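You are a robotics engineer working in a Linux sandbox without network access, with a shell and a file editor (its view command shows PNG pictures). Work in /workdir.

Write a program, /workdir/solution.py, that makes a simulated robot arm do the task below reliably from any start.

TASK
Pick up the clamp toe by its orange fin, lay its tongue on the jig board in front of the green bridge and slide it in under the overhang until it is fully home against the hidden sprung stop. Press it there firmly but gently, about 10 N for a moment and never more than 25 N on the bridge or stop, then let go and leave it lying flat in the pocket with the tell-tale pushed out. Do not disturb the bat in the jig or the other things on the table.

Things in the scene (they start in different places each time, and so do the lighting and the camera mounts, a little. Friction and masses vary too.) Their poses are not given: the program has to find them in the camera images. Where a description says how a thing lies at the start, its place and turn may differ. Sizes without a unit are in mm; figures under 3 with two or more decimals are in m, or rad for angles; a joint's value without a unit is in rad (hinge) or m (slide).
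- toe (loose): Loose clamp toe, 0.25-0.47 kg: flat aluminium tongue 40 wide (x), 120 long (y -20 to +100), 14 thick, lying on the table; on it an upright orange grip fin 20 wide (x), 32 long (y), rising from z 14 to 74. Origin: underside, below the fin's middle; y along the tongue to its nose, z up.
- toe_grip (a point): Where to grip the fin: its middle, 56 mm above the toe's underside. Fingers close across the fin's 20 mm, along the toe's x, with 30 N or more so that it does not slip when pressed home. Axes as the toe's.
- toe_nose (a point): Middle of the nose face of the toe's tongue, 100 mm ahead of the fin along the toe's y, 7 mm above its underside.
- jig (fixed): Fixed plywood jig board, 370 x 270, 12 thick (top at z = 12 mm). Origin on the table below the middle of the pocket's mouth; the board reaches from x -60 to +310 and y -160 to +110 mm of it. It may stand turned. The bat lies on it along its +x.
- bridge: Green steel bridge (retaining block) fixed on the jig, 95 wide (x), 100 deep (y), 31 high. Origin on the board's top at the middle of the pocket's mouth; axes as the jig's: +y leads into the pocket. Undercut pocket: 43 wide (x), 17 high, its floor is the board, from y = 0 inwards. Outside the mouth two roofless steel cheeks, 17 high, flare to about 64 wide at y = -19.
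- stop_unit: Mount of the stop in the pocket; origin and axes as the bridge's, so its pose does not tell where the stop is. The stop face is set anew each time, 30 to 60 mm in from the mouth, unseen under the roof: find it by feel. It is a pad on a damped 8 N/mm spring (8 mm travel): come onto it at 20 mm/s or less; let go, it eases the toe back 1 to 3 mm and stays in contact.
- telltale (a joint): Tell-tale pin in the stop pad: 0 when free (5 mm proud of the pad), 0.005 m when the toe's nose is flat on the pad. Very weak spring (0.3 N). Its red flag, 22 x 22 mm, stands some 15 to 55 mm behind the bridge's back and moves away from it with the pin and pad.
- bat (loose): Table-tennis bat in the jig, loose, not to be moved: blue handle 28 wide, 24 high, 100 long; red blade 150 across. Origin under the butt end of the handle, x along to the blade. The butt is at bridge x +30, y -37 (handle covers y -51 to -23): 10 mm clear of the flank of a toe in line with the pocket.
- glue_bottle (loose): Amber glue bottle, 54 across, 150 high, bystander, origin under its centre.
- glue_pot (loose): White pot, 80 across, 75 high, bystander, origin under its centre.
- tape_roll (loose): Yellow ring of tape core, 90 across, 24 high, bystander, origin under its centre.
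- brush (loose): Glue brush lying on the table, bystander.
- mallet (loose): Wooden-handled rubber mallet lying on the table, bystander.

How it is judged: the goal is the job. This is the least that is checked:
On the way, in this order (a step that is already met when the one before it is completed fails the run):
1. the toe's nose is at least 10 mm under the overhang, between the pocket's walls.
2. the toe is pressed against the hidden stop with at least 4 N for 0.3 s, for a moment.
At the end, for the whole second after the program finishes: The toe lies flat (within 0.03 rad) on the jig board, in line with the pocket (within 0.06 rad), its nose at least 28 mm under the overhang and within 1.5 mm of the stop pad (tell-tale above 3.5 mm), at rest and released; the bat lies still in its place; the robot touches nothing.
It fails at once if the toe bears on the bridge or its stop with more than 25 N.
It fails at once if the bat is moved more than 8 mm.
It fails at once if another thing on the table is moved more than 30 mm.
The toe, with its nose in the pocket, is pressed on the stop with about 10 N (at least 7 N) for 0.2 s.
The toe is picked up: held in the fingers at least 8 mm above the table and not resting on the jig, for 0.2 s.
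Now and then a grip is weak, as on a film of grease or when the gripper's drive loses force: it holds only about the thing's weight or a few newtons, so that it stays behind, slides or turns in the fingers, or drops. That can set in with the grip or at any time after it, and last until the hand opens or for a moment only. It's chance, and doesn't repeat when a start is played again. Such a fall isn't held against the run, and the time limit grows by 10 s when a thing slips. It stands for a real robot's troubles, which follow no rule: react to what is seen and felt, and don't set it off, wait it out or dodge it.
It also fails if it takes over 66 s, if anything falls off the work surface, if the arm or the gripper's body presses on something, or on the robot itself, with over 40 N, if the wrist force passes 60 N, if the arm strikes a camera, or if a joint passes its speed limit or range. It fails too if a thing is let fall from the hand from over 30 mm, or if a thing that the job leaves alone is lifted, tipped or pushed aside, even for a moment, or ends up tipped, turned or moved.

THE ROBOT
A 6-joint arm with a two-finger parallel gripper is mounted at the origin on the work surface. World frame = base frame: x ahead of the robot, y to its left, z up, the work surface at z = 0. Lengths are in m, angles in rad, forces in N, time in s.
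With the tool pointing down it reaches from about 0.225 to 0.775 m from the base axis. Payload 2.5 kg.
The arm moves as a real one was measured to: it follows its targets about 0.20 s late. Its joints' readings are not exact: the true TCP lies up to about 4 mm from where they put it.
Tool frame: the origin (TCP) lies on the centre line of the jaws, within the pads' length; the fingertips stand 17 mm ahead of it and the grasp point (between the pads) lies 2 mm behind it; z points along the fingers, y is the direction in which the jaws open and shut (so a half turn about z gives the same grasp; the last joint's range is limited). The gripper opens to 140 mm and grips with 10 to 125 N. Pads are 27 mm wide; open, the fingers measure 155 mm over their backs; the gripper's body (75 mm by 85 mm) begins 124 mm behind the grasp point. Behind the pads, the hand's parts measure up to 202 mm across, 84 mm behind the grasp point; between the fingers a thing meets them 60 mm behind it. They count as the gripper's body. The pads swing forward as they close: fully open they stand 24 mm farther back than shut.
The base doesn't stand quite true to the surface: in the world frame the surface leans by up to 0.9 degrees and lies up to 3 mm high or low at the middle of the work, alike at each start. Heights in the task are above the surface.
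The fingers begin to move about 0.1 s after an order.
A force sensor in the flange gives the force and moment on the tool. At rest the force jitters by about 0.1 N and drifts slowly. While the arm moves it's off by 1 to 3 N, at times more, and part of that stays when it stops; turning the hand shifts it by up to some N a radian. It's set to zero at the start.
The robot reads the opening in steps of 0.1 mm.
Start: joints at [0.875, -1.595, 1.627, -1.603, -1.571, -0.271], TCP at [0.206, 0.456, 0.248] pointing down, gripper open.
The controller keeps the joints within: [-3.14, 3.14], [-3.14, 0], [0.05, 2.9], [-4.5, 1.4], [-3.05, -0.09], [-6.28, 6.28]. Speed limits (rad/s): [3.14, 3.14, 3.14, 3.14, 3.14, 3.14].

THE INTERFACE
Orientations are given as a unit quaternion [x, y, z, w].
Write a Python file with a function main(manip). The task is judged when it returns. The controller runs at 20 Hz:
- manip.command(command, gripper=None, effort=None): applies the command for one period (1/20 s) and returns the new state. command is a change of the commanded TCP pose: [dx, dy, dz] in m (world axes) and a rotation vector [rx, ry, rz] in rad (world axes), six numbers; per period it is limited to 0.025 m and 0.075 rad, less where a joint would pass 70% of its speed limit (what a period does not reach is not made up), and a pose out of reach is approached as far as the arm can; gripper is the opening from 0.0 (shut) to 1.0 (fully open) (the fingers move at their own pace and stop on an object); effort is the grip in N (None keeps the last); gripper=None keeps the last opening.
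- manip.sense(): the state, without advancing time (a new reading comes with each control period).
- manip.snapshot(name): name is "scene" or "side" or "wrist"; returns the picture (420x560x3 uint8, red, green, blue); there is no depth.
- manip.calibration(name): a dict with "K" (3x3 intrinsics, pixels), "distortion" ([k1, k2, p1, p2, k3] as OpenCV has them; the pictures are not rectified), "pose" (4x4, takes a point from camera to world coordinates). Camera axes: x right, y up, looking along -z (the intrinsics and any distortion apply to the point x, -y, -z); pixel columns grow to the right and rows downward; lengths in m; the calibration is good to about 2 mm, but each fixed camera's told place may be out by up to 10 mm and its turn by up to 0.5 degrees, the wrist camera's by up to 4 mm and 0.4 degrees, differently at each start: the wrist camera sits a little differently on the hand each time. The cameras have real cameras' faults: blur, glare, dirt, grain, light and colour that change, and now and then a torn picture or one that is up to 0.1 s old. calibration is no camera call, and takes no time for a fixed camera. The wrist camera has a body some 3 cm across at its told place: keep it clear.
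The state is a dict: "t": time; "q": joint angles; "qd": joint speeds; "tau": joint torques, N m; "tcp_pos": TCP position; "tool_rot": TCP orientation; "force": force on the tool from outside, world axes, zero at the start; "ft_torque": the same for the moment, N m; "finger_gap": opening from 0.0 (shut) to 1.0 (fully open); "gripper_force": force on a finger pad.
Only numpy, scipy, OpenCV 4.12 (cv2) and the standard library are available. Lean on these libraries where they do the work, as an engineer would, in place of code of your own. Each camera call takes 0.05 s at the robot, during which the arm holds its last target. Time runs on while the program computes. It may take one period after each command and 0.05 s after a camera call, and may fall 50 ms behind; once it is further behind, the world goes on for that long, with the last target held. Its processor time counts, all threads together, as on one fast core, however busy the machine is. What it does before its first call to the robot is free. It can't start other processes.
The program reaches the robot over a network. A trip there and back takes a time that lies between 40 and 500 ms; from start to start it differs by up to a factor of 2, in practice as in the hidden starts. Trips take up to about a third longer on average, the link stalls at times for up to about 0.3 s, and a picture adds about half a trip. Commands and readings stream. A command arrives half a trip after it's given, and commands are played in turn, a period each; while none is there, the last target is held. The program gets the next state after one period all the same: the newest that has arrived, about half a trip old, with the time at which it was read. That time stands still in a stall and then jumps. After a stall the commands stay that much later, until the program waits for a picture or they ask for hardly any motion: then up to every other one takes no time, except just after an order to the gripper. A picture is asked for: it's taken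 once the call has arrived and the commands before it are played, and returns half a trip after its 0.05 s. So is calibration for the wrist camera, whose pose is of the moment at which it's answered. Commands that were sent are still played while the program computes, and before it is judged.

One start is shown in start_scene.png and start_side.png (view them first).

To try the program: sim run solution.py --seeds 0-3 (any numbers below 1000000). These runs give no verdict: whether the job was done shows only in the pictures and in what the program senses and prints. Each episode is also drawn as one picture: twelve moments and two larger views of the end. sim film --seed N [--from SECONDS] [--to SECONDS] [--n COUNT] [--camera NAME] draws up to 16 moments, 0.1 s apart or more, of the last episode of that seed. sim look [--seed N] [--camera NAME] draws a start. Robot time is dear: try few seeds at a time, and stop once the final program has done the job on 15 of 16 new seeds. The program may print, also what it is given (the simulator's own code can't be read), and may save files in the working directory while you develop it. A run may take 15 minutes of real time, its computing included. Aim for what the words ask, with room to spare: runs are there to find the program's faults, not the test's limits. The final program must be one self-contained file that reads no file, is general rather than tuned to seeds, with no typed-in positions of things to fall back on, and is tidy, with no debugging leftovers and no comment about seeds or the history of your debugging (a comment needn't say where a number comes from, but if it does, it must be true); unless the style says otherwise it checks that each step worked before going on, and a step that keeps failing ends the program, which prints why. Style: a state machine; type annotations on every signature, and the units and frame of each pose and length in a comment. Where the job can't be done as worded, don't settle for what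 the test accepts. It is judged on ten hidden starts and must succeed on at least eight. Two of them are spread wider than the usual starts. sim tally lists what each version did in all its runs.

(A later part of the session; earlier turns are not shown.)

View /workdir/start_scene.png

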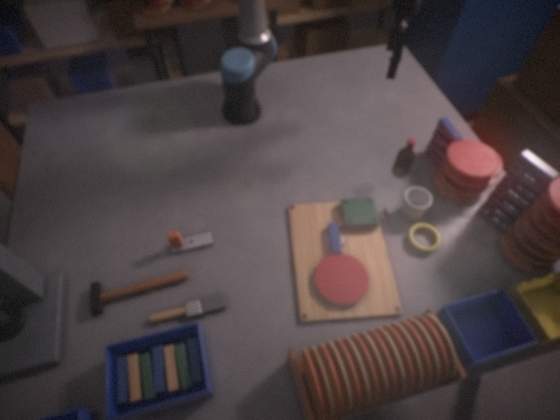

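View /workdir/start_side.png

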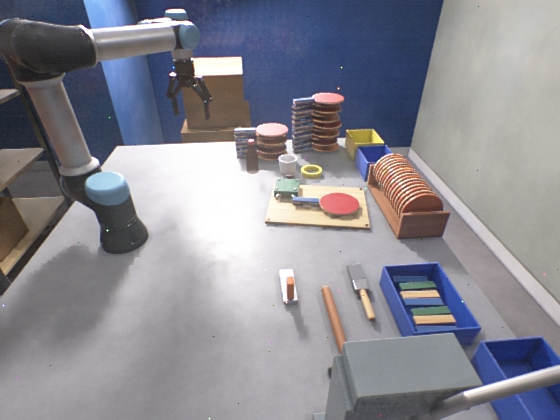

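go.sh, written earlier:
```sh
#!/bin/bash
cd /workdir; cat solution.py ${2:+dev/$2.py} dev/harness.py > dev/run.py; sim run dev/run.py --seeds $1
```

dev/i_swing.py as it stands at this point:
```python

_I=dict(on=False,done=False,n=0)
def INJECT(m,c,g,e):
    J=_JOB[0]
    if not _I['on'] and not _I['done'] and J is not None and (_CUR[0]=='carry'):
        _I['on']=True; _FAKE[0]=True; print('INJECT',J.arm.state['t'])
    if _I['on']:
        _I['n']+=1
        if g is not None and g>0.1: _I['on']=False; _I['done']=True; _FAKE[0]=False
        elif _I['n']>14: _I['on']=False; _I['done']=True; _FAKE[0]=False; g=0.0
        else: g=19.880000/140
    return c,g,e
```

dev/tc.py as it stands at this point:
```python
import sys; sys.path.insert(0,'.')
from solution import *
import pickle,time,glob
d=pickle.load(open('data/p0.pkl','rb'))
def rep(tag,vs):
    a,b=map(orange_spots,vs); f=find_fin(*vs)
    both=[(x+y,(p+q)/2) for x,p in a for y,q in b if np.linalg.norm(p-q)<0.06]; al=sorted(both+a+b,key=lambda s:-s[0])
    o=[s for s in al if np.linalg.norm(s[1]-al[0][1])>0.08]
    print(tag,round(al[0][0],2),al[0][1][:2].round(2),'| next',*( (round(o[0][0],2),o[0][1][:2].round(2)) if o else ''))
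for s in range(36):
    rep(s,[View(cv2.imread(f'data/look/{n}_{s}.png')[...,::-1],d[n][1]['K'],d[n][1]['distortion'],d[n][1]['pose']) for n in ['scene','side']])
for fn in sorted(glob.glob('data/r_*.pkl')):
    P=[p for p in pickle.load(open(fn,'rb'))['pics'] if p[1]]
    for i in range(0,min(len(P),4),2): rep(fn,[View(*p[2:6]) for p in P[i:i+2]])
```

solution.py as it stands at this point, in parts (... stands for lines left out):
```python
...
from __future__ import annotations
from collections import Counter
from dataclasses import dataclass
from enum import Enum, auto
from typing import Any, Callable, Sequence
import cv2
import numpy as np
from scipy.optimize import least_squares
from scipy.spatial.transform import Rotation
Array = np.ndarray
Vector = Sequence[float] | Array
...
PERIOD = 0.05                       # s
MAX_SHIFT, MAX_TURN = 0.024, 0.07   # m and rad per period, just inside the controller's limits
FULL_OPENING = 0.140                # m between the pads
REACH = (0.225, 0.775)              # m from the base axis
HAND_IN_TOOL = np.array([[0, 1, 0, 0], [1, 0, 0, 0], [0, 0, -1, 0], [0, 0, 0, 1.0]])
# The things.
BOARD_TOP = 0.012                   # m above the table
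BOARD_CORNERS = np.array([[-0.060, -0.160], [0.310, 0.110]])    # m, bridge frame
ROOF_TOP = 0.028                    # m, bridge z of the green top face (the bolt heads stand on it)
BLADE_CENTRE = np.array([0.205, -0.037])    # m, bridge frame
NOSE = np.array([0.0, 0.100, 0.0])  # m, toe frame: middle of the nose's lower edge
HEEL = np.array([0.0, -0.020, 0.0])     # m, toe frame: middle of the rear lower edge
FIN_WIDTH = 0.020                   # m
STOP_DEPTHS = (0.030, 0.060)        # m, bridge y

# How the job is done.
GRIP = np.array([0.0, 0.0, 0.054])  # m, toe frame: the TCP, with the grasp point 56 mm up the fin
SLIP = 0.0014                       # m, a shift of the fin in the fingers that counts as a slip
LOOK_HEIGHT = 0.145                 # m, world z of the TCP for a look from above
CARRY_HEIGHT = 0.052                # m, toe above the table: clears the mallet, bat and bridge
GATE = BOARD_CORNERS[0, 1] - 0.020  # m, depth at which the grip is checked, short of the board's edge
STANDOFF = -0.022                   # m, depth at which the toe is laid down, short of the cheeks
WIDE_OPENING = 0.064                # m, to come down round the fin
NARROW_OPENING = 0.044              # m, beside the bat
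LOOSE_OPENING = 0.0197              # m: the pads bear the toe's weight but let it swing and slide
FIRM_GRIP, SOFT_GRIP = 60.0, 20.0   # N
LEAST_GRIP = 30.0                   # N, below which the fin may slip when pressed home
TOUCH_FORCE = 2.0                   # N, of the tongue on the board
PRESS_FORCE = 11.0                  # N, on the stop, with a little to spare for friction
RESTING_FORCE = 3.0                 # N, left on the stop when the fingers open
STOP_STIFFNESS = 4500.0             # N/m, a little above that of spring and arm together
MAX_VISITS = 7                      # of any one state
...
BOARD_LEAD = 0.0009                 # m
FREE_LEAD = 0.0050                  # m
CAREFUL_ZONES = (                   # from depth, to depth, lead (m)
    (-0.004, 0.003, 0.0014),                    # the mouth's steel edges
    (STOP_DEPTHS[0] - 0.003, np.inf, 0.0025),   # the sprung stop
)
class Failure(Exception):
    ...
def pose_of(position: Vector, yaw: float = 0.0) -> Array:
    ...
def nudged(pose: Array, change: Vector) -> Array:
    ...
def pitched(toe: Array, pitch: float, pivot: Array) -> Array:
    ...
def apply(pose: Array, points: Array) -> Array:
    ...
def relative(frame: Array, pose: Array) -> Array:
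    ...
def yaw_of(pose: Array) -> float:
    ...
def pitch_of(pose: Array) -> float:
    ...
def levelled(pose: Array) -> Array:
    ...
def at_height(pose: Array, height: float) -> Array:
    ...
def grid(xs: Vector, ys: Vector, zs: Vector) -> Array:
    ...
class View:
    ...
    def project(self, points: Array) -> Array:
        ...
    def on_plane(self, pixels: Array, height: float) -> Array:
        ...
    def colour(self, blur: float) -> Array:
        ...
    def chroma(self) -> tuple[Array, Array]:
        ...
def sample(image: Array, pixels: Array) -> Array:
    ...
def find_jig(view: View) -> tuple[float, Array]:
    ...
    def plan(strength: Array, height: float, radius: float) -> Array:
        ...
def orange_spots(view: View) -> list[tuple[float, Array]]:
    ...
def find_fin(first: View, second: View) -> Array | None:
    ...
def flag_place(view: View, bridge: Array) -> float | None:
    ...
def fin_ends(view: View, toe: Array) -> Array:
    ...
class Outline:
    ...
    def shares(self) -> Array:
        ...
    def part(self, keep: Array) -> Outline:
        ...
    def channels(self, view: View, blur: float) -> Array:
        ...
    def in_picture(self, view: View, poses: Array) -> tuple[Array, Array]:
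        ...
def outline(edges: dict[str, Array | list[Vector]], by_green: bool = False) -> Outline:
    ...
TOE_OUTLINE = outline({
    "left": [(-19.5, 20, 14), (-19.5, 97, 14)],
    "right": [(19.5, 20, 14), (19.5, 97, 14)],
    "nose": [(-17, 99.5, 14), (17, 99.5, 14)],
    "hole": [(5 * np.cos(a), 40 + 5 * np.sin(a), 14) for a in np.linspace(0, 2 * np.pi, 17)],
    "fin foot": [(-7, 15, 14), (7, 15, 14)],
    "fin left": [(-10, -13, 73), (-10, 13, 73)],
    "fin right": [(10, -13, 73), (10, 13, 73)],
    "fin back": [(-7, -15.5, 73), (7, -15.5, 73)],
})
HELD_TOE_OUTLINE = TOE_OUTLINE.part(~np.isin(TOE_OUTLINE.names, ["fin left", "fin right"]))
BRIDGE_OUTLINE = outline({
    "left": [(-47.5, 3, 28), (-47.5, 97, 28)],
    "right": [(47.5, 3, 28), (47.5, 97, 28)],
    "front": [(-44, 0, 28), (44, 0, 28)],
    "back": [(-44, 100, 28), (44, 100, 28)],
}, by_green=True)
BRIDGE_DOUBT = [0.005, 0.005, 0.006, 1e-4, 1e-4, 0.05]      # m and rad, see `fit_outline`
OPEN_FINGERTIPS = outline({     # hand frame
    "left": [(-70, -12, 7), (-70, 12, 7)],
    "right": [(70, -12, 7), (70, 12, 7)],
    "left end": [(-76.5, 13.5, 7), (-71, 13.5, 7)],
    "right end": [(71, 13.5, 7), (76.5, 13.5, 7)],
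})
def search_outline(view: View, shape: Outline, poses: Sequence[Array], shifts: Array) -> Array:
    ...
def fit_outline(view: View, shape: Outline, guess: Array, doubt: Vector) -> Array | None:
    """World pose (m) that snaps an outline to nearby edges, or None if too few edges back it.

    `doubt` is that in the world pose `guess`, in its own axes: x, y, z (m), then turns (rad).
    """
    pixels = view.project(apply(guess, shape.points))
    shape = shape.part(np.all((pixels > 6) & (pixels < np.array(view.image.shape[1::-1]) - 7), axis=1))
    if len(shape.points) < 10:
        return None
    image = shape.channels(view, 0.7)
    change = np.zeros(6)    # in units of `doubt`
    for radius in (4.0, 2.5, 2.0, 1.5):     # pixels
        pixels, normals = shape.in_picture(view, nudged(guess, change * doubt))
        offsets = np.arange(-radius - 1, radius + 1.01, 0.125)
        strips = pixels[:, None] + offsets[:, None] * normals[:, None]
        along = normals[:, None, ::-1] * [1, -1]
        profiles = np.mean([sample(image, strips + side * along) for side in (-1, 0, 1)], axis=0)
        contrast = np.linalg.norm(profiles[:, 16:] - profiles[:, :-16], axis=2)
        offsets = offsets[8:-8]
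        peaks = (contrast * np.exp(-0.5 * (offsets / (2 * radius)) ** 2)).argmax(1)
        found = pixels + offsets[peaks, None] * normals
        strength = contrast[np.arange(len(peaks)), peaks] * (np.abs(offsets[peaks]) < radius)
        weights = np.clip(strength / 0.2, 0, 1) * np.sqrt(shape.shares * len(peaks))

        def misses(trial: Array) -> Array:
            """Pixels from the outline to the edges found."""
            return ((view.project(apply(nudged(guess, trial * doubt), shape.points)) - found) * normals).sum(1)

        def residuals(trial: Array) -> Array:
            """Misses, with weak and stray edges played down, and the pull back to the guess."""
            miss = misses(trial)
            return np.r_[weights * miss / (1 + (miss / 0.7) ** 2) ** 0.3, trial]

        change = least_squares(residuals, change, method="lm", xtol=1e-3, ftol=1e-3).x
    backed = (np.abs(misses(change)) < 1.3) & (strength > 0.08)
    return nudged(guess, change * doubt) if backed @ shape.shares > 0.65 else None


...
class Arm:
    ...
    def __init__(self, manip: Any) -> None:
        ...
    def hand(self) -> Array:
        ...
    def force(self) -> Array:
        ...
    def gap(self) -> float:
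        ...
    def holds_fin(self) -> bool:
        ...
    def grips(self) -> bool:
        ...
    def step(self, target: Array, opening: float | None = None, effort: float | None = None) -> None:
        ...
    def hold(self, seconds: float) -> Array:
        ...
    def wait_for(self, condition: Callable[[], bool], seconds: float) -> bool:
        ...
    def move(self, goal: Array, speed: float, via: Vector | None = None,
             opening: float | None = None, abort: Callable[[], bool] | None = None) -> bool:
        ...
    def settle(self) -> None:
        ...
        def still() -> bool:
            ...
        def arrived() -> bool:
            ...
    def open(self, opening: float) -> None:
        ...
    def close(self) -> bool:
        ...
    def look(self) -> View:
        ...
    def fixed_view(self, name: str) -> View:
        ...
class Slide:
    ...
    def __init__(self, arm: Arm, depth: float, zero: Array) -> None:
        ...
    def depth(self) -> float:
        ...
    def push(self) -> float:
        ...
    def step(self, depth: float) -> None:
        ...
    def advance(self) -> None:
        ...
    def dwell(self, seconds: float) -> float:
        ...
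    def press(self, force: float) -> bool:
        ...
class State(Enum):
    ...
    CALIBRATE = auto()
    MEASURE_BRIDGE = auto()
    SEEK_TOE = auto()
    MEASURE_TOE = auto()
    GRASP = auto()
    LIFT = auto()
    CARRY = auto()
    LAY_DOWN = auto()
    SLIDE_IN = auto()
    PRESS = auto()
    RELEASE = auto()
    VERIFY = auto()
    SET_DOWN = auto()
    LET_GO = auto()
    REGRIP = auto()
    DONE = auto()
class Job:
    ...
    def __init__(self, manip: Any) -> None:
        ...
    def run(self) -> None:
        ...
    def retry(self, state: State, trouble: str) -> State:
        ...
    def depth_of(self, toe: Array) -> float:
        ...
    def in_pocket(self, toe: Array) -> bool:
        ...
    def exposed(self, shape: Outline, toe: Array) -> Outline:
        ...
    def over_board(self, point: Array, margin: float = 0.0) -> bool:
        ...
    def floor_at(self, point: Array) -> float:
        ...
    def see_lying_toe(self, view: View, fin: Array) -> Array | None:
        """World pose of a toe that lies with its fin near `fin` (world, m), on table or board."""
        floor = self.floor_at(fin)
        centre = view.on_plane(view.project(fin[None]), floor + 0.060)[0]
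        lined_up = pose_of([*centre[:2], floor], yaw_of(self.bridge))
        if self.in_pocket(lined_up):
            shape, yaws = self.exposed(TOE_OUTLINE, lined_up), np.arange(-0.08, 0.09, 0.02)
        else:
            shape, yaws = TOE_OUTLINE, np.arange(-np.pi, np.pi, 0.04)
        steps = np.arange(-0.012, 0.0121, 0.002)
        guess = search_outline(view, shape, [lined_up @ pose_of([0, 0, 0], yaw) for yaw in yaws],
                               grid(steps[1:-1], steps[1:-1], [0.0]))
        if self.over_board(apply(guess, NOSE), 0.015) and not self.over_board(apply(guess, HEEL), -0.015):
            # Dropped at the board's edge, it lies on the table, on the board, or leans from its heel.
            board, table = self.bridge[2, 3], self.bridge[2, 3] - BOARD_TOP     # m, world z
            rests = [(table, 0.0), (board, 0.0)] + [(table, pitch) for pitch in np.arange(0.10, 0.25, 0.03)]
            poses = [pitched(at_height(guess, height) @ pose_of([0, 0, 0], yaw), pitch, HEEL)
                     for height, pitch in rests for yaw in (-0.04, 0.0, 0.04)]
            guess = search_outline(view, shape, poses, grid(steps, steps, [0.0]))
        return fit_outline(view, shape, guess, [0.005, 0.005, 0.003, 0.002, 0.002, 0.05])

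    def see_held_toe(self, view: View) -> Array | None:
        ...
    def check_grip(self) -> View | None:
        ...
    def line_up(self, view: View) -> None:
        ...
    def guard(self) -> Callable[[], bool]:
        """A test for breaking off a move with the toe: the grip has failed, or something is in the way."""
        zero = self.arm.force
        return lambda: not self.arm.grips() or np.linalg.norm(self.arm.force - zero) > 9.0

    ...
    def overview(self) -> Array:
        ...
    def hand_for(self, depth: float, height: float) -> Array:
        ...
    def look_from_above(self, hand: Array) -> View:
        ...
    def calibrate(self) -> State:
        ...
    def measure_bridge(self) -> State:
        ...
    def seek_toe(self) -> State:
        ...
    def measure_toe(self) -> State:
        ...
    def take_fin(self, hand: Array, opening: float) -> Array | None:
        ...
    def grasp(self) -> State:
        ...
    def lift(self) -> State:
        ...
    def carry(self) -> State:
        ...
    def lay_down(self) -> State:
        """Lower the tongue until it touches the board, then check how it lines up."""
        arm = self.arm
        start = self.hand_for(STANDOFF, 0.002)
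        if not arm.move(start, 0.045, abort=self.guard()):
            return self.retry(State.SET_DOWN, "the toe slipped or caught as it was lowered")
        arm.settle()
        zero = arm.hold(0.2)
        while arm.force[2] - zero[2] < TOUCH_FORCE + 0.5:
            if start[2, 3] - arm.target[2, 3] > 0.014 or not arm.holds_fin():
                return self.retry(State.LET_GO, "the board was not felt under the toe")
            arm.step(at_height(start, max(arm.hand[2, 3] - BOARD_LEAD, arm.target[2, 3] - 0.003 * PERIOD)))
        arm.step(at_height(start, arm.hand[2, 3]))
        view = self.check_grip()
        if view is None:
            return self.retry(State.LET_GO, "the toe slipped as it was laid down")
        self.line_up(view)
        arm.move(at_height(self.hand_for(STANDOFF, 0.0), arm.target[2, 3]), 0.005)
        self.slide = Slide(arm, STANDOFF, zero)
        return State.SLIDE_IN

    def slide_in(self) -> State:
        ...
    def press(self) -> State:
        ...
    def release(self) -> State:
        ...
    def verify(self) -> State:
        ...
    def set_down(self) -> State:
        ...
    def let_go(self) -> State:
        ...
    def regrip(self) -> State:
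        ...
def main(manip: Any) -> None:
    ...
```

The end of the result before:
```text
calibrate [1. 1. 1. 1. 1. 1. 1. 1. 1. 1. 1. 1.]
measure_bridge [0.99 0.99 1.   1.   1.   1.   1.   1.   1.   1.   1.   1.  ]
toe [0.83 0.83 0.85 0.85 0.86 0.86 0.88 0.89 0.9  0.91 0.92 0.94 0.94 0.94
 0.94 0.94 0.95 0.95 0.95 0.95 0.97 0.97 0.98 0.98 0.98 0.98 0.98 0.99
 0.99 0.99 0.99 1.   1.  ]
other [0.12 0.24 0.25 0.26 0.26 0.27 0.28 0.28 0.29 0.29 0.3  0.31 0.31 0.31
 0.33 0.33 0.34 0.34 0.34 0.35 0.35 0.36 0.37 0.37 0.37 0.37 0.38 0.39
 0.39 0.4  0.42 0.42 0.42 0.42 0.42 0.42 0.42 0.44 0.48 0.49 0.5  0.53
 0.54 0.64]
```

```bash
cd /workdir; sed -i 's/shape.shares > 0.65/shape.shares > 0.68/' solution.py
sed -i "s/elif _I\['n'\]>14: _I\['on'\]=False; _I\['done'\]=True; _FAKE\[0\]=False; g=0.0/elif _I['n']>26: _I['on']=False; _I['done']=True; _FAKE[0]=False\n        elif _I['n']>14: g=0.0/" dev/i_swing.py
sed -i 's/>-0.265/>-0.245/' dev/i_drop.py; dev/go.sh 7 i_drop; dev/go.sh 8 i_swing
```

```text
seed 7: ran (55.22 s, 0.7 s of it while the program computed)
  peaks (forces smoothed over 0.04 s; joint_speed as a share of its limit): {'wrist_N': 11.62, 'joint_speed': 0.34}
  printed:
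      [0.2] calibrate 
      [3.0] measure_bridge [417.22 215.67   4.94] -0.1364 flag 0.13875
      [6.2] measure_toe [ 441.45 -430.37  -10.09] -0.6440 p -0.001
      [9.0] grasp grip [  0.11   0.61 -50.47] nose [  0.1  100.61 -50.53] y 0.0001 p -0.001
      [10.7] lift grip [  0.11   0.61 -50.47] nose [  0.1  100.61 -50.53] y 0.0001 p -0.001
    INJECT 14.5167
    14.8 s: the toe slipped or caught on the way
      [14.8] carry grip [  0.11   0.61 -50.47] nose [  0.1  100.61 -50.53] y 0.0001 p -0.001 br [417.22 215.67   4.94] h 43.5
      [15.2] set_down 
      [15.5] let_go 
      [17.1] measure_toe [405.64 -23.36  -5.25] -0.0971 p 0.099
      [19.8] grasp grip [  0.39   5.53 -55.65] nose [  0.39 105.04 -45.74] y 0.0000 p 0.099
      [21.4] lift grip [  0.39   5.53 -55.65] nose [  0.39 105.04 -45.74] y 0.0000 p 0.099
    23.5 s: the toe is not level in the fingers
      [23.5] carry grip [  0.39   5.53 -55.65] nose [  0.39 105.04 -45.74] y 0.0000 p 0.099 br [417.22 215.67   4.94] h 48.3
      [25.8] set_down 
      [26.1] let_go 
      [27.9] measure_toe [394.82  63.56  -3.3 ] -0.1606 p -0.000
      [30.6] grasp grip [  0.46   0.98 -50.93] nose [  0.46 100.98 -50.97] y 0.0000 p -0.000
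      [32.0] lift grip [  0.46   0.98 -50.93] nose [  0.46 100.98 -50.97] y 0.0000 p -0.000
      [33.2] carry grip [  0.25   0.98 -50.93] nose [  0.25 100.98 -50.97] y 0.0000 p -0.000 br [415.92 215.85   4.47] h 43.5
      [37.9] lay_down grip [  0.26   0.98 -50.93] nose [  0.26 100.98 -50.97] y 0.0000 p -0.000 br [415.77 215.87   4.  ] h -4.2
      [48.9] slide_in aim [ 0.   57.39 -0.38] depth 55.2 push 3.5
    pressed on the stop with 10.0 N, 57 mm in
      [51.1] press aim [-0.   57.62 -0.03] depth 56.5 push 9.6
      [51.9] release 
    the toe is home against the tell-tale: its flag has moved out by 4.6 mm
      [53.8] verify 
    data/r_12.pkl
seed 7 drawn, picture: /workdir/pics/film_18_7.png
1 run
seed 8: ran (45.98 s, 0.55 s of it while the program computed)
  peaks (forces smoothed over 0.04 s; joint_speed as a share of its limit): {'wrist_N': 10.71, 'joint_speed': 0.43}
  printed:
      [0.3] calibrate 
      [3.9] measure_bridge [476.95 137.07   3.81] 0.1478 flag 0.12575000000000003
      [6.6] measure_toe [ 346.09 -351.91  -11.23] -0.6625 p -0.000
      [10.0] grasp grip [  0.21  -0.51 -50.47] nose [  0.2   99.49 -50.48] y 0.0001 p -0.000
      [11.6] lift grip [  0.21  -0.51 -50.47] nose [  0.2   99.49 -50.48] y 0.0001 p -0.000
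    INJECT 11.6
    14.0 s: the toe slipped or caught on the way
      [14.0] carry grip [  0.21  -0.51 -50.47] nose [  0.2   99.49 -50.48] y 0.0001 p -0.000 br [476.95 137.07   3.81] h 43.5
      [16.6] set_down 
      [17.0] let_go 
      [18.9] measure_toe [ 430.84 -184.52   -9.6 ] 0.1413 p -0.000
      [21.8] grasp grip [  0.26   0.51 -52.97] nose [  0.25 100.51 -53.02] y 0.0000 p -0.001
      [23.4] lift grip [  0.26   0.51 -52.97] nose [  0.25 100.51 -53.02] y 0.0000 p -0.001
      [27.4] carry grip [  0.32   0.51 -52.97] nose [  0.31 100.51 -53.02] y 0.0000 p -0.001 br [476.17 136.95   3.81] h 41.0
      [31.0] lay_down grip [  0.28   0.51 -52.97] nose [  0.28 100.51 -53.02] y 0.0000 p -0.001 br [475.93 136.92   4.24] h -1.3
      [39.5] slide_in aim [ 0.   44.91 -0.42] depth 42.6 push 4.1
    pressed on the stop with 10.2 N, 44 mm in
      [41.6] press aim [ 0.   45.34 -0.29] depth 43.9 push 10.1
      [42.5] release 
    the toe is home against the tell-tale: its flag has moved out by 4.7 mm
      [44.6] verify 
    data/r_13.pkl
seed 8 drawn, picture: /workdir/pics/film_19_8.png
1 run
```

```bash
cd /workdir; python3 dev/plot.py f 12 measure_toe grasp carry;  python3 dev/plot.py t 10 33 12 13
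```

View /workdir/m2.png

View /workdir/m1.png

View /workdir/pics/film_19_8.png

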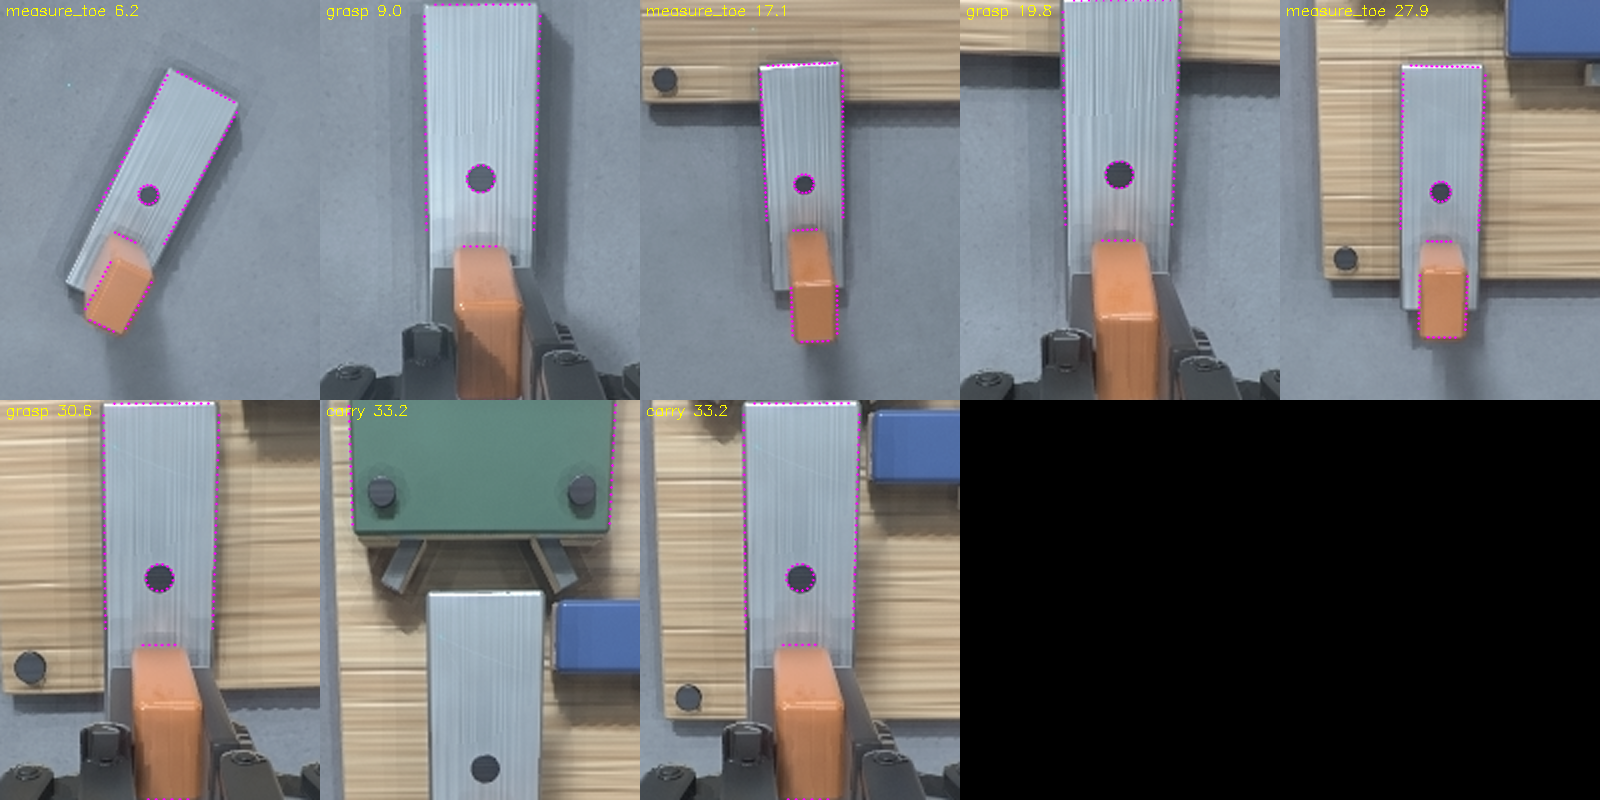

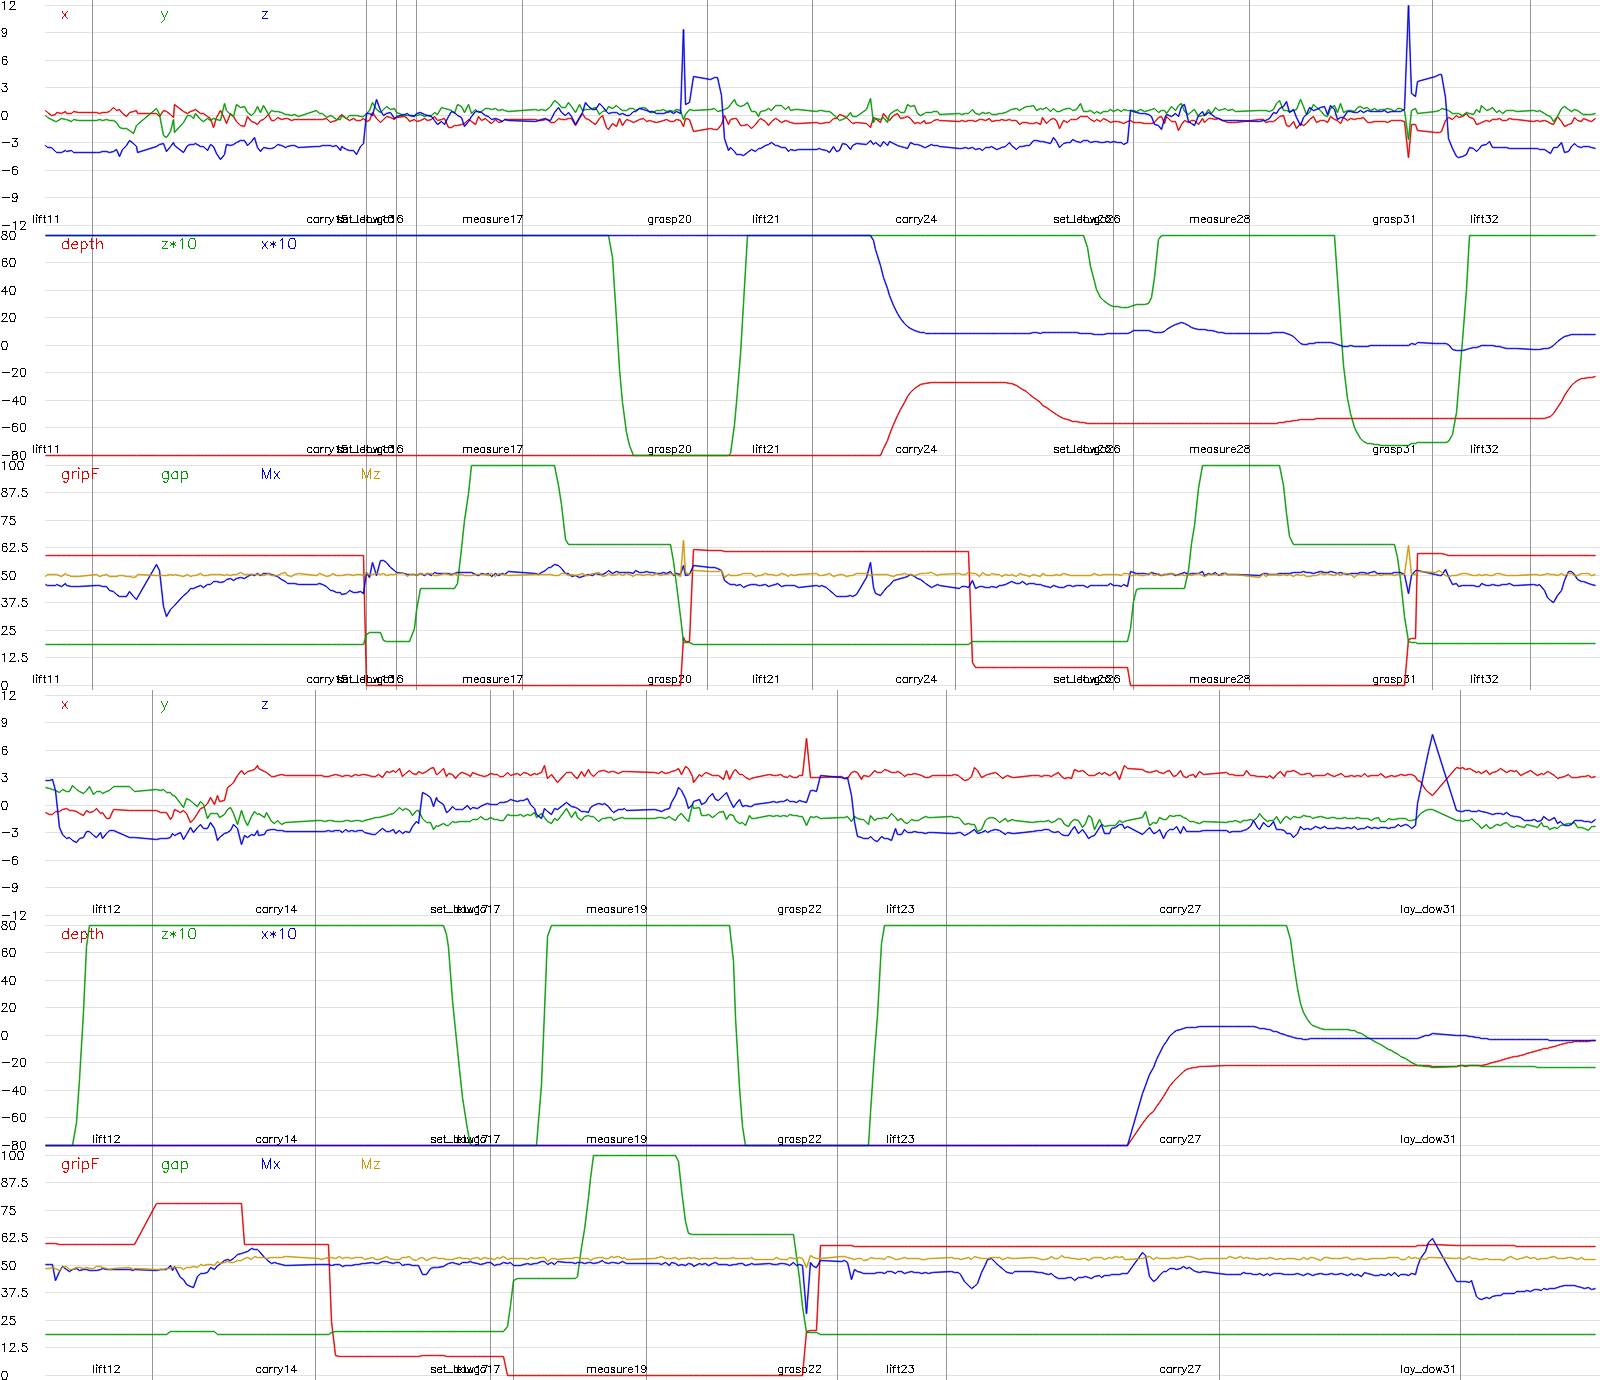

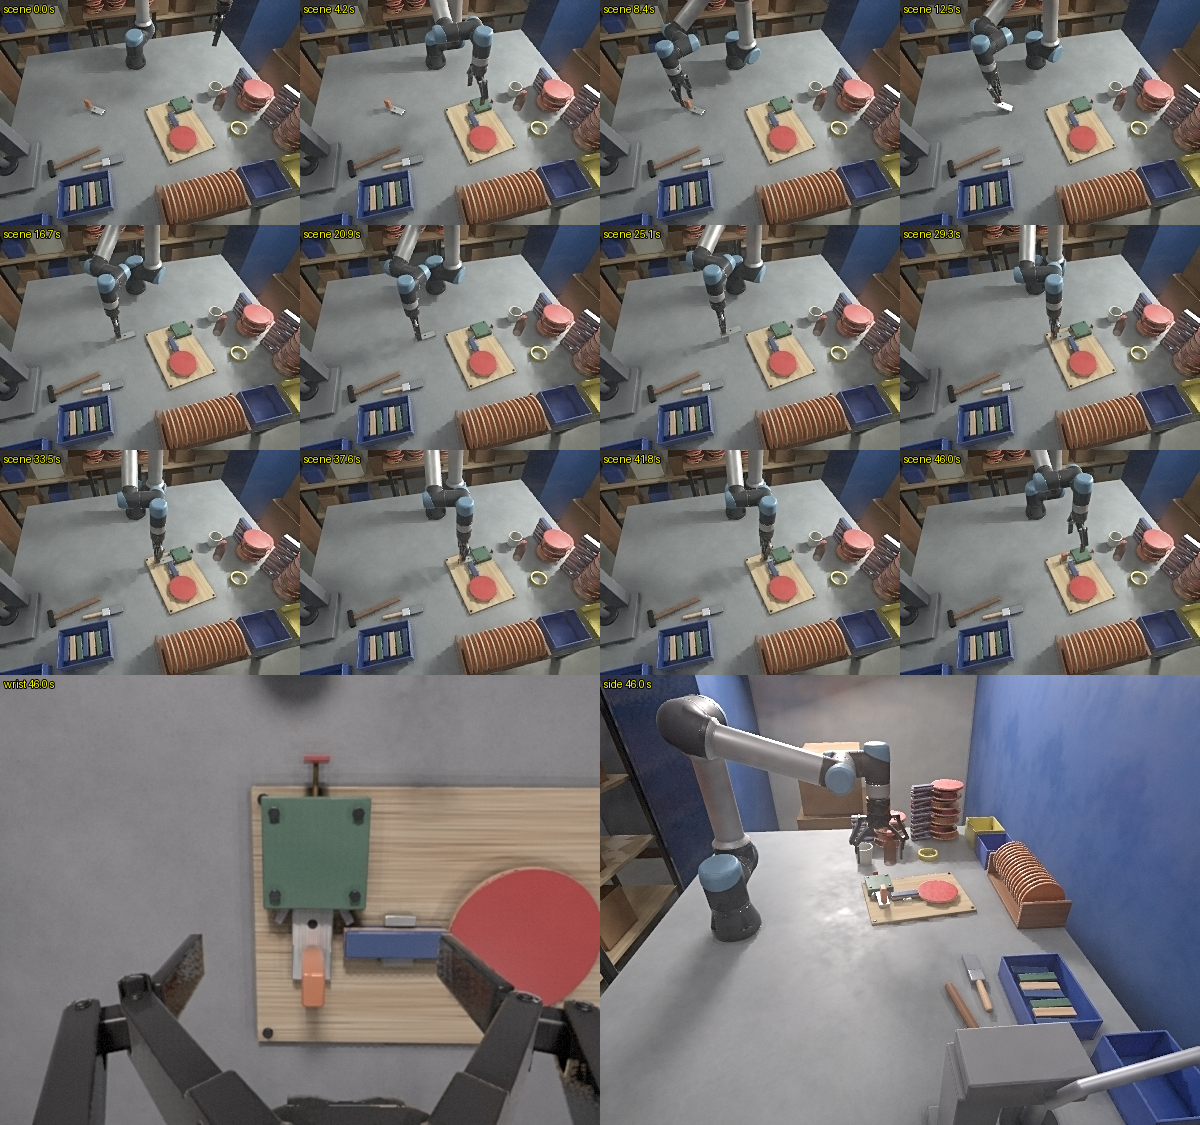

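```bash
cd /workdir; python3 - <<'E'
exec(open('dev/ed.py').read())
between("            board, table = self.bridge","            poses = [pitched",'''            board, table = self.bridge[2, 3], self.bridge[2, 3] - BOARD_TOP     # m, world z
            rests = [] if self.over_board(apply(guess, NOSE), -0.010) else [(table, 0.0)]
            if self.over_board(apply(guess, BALANCE), 0.015):
                rests += [(board, 0.0)]
            if not self.over_board(apply(guess, BALANCE), -0.015):
                rests += [(table, pitch) for pitch in np.arange(0.10, 0.25, 0.03)]
''')
rep("FIN_WIDTH =","BALANCE = np.array([0.0, 0.030, 0.0])   # m, toe frame: roughly below its centre of mass\nFIN_WIDTH =")
rep('''        return fit_outline(view, shape, guess, [0.005, 0.005, 0.003, 0.002, 0.002, 0.05])
''','''        toe = fit_outline(view, shape, guess, [0.005, 0.005, 0.003, 0.002, 0.002, 0.05])
        # Its rounded edges make it look a little smaller, and so about 3 mm lower, than it is.
        return None if toe is None else pose_of([0, 0, 0.003]) @ toe
''')
rep("zero) > 9.0","zero) > 13.0"); rep("LOOSE_OPENING = 0.0197","LOOSE_OPENING = 0.0196")
rep("self.hand_for(STANDOFF, 0.002)","self.hand_for(STANDOFF, 0.0025)")
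save()
import pickle,glob,numpy as np,cv2
R=[]
for fn in glob.glob('data/r_*.pkl'):
    for p in pickle.load(open(fn,'rb'))['pics']:
        g=cv2.blur(p[2].astype(np.float32).mean(2),(5,1)); d=np.abs(np.diff(g,axis=0)).mean(1)
        r=d[2:-2]/np.maximum(d[:-4],d[4:]); R.append((r.max(),r.argmax()+2,fn,p[0],p[1],p[2]))
R.sort(key=lambda x:-x[0]); print(len(R)); [print(x[:5]) for x in R[:9]]
cv2.imwrite('m1.png',np.vstack([np.hstack([x[5][...,::-1] for x in R[i:i+3]]) for i in (0,3)]))
E
```

View /workdir/m1.png

```text
235
(np.float32(15.91798), np.int64(242), 'data/r_2.pkl', 'carry', ())
(np.float32(13.720711), np.int64(33), 'data/r_0.pkl', 'measure_toe', ())
(np.float32(13.497804), np.int64(45), 'data/r_1.pkl', 'measure_toe', ())
(np.float32(13.100891), np.int64(247), 'data/r_8.pkl', 'measure_toe', ())
(np.float32(11.89109), np.int64(101), 'data/r_0.pkl', 'verify', ())
(np.float32(11.433991), np.int64(101), 'data/r_0.pkl', 'verify', ())
(np.float32(11.414511), np.int64(101), 'data/r_0.pkl', 'verify', ())
(np.float32(11.266524), np.int64(32), 'data/r_0.pkl', 'measure_toe', ())
(np.float32(10.524837), np.int64(261), 'data/r_8.pkl', 'carry', ())
```

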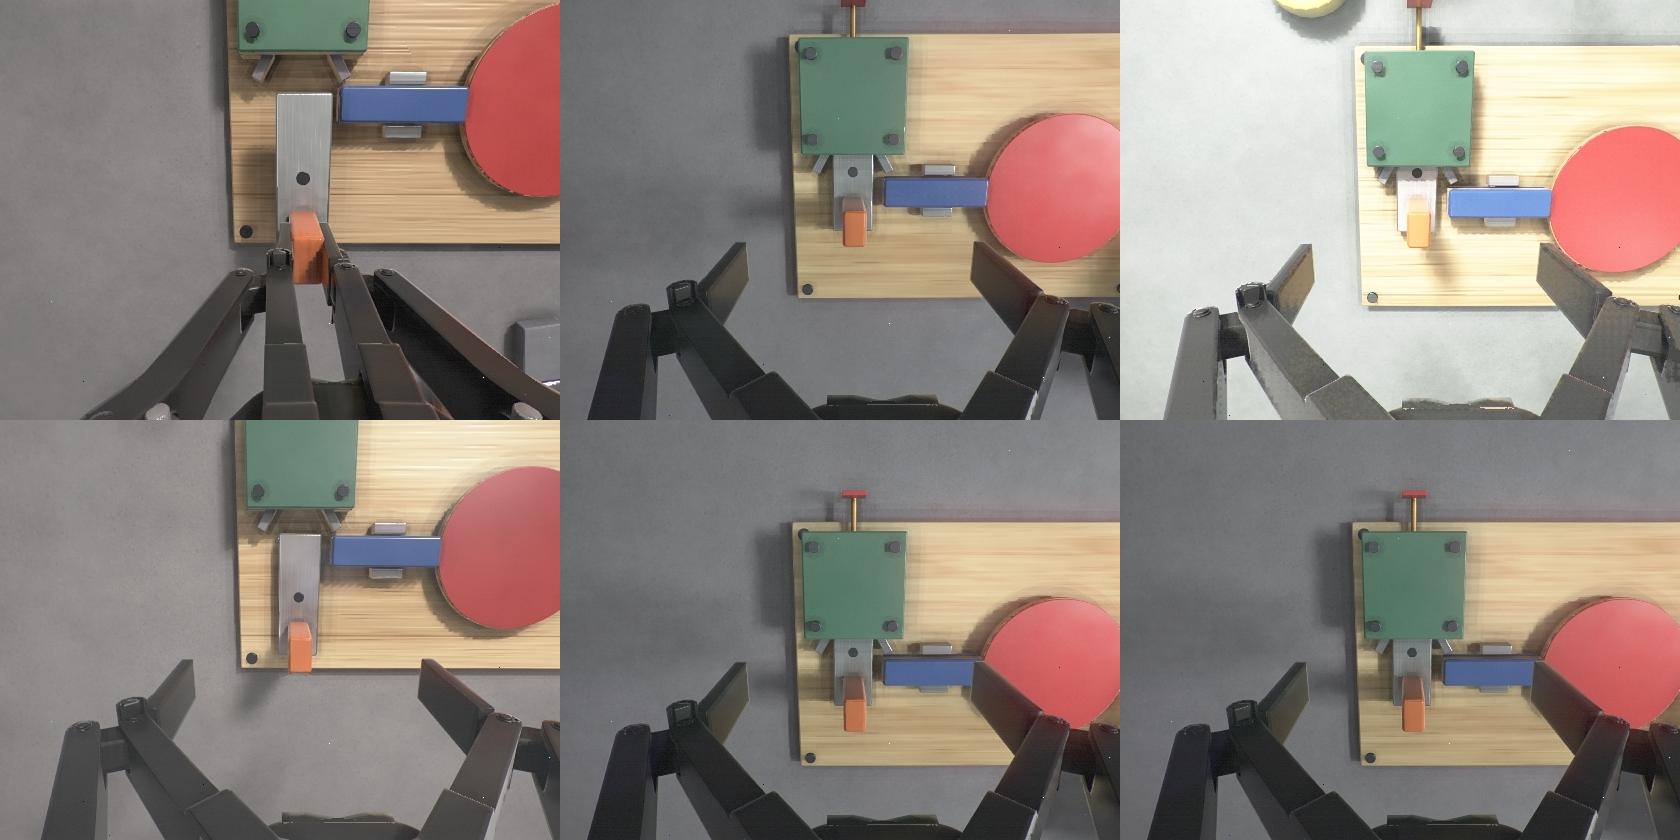

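```bash
cd /workdir; cat > dev/i_off.py <<'E'
_lu=Job.line_up; _n=[0]
def _line_up(self,view):
    _lu(self,view); _n[0]+=1
    if _n[0]==2: self.grip[0,3]+=0.003
Job.line_up=_line_up
E
dev/go.sh 12 i_off; dev/go.sh 31,22,29 | grep -v -e calibrate -e release -e '] lift' -e '] verify'
```

```text
seed 12: ran (47.05 s, 0.34 s of it while the program computed)
  peaks (forces smoothed over 0.04 s; joint_speed as a share of its limit): {'wrist_N': 11.47, 'joint_speed': 0.36}
  printed:
      [0.2] calibrate 
      [3.1] measure_bridge [454.77 236.94   2.82] -0.1632 flag 0.11825000000000001
      [5.9] measure_toe [ 563.79 -298.36   -7.5 ] 0.3286 p -0.001
      [8.7] grasp grip [  0.95   0.37 -53.42] nose [  0.97 100.37 -53.49] y -0.0002 p -0.001
      [10.3] lift grip [  0.95   0.37 -53.42] nose [  0.97 100.37 -53.49] y -0.0002 p -0.001
      [15.4] carry grip [  0.96   0.37 -53.42] nose [  0.98 100.37 -53.49] y -0.0002 p -0.001 br [454.43 236.99   2.77] h 40.6
      [19.6] lay_down grip [  3.93   0.37 -53.42] nose [  3.95 100.37 -53.49] y -0.0002 p -0.001 br [454.44 236.99   2.83] h -1.6
    23.9 s: the toe caught short of the stop
      [23.9] slide_in aim [ 0.07  1.56 -0.03] depth -16.0 push -2.7
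      [24.2] let_go 
      [25.9] measure_toe [430.53 118.11   2.04] -0.1785 p -0.001
      [28.6] grasp grip [  0.69   0.78 -52.73] nose [  0.69 100.78 -52.82] y 0.0000 p -0.001
      [30.0] lift grip [  0.69   0.78 -52.73] nose [  0.69 100.78 -52.82] y 0.0000 p -0.001
      [30.9] carry grip [  0.72   0.78 -52.73] nose [  0.72 100.78 -52.82] y 0.0000 p -0.001 br [454.48 236.98   2.81] h 41.2
      [34.0] lay_down grip [  0.65   0.78 -52.73] nose [  0.65 100.78 -52.82] y 0.0000 p -0.001 br [454.48 236.98   2.9 ] h 0.7
      [41.5] slide_in aim [ 0.   36.83 -0.12] depth 34.5 push 3.3
    pressed on the stop with 9.7 N, 36 mm in
      [42.9] press aim [-0.04 36.83  0.13] depth 35.7 push 9.4
      [43.7] release 
    the toe is home against the tell-tale: its flag has moved out by 5.3 mm
      [45.6] verify 
    data/r_14.pkl
seed 12 drawn, picture: /workdir/pics/film_20_12.png
1 run
seed 31: ran (32.19 s, 0.46 s of it while the program computed)
  peaks (forces smoothed over 0.04 s; joint_speed as a share of its limit): {'wrist_N': 10.69, 'joint_speed': 0.37}
  printed:
      [3.4] measure_bridge [556.22 108.9    4.76] -0.0148 flag 0.12025000000000001
      [6.3] measure_toe [ 548.37 -445.19   -2.83] 0.6071 p -0.000
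      [9.5] grasp grip [  0.33   1.14 -55.48] nose [  0.33 101.14 -55.51] y 0.0000 p -0.000
      [15.8] carry grip [  0.51   1.14 -55.48] nose [  0.51 101.14 -55.51] y 0.0000 p -0.000 br [555.31 108.91   5.04] h 38.2
      [18.8] lay_down grip [  0.64   1.14 -55.48] nose [  0.64 101.14 -55.51] y 0.0000 p -0.000 br [555.12 108.91   5.4 ] h 0.1
      [26.0] slide_in aim [ 0.   38.8  -0.16] depth 36.5 push 4.0
    pressed on the stop with 10.1 N, 38 mm in
      [28.1] press aim [ 0.   39.27  0.07] depth 37.8 push 10.0
    the toe is home against the tell-tale: its flag has moved out by 5.2 mm
    data/r_15.pkl
seed 22: ran (34.06 s, 0.5 s of it while the program computed)
  peaks (forces smoothed over 0.04 s; joint_speed as a share of its limit): {'wrist_N': 10.95, 'joint_speed': 0.45}
  printed:
      [3.1] measure_bridge [405.98 127.49   2.82] 0.0756 flag 0.14000000000000004
      [5.8] measure_toe [ 325.56 -307.58   -9.55] -0.7145 p -0.000
      [9.1] grasp grip [ -0.5   -0.29 -53.11] nose [ -0.51  99.71 -53.15] y 0.0001 p -0.000
      [14.7] carry grip [ -0.58  -0.29 -53.11] nose [ -0.59  99.71 -53.15] y 0.0001 p -0.000 br [404.91 127.41   2.9 ] h 40.8
      [17.9] lay_down grip [ -0.48  -0.29 -53.11] nose [ -0.49  99.71 -53.15] y 0.0001 p -0.000 br [404.98 127.42   3.29] h -0.5
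      [27.7] slide_in aim [ 0.   57.54 -0.44] depth 55.2 push 3.8
    pressed on the stop with 10.4 N, 57 mm in
      [29.9] press aim [-0.01 57.82 -0.21] depth 56.6 push 10.3
    the toe is home against the tell-tale: its flag has moved out by 4.9 mm
    data/r_17.pkl
seed 29: ran (32.18 s, 0.54 s of it while the program computed)
  peaks (forces smoothed over 0.04 s; joint_speed as a share of its limit): {'wrist_N': 11.01, 'joint_speed': 0.41}
  printed:
      [3.6] measure_bridge [443.52  36.47   4.67] -0.1177 flag 0.12625
      [5.9] measure_toe [ 395.66 -348.73   -4.86] -0.1469 p -0.000
      [8.5] grasp grip [  0.5    0.07 -56.32] nose [  0.5  100.07 -56.38] y 0.0000 p -0.001
      [14.0] carry grip [  0.54   0.07 -56.32] nose [  0.54 100.07 -56.38] y 0.0000 p -0.001 br [442.69  36.57   4.51] h 37.8
      [17.4] lay_down grip [  0.5    0.07 -56.32] nose [  0.5  100.07 -56.38] y 0.0000 p -0.001 br [442.76  36.56   4.92] h -1.0
      [25.8] slide_in aim [ 0.   45.27 -0.15] depth 42.9 push 3.8
    pressed on the stop with 10.1 N, 44 mm in
      [28.0] press aim [ 0.   45.65  0.09] depth 44.3 push 10.1
    the toe is home against the tell-tale: its flag has moved out by 4.9 mm
    data/r_16.pkl
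seed 22 drawn, picture: /workdir/pics/film_23_22.png
seed 29 drawn, picture: /workdir/pics/film_23_29.png
seed 31 drawn, picture: /workdir/pics/film_23_31.png
3 run
```

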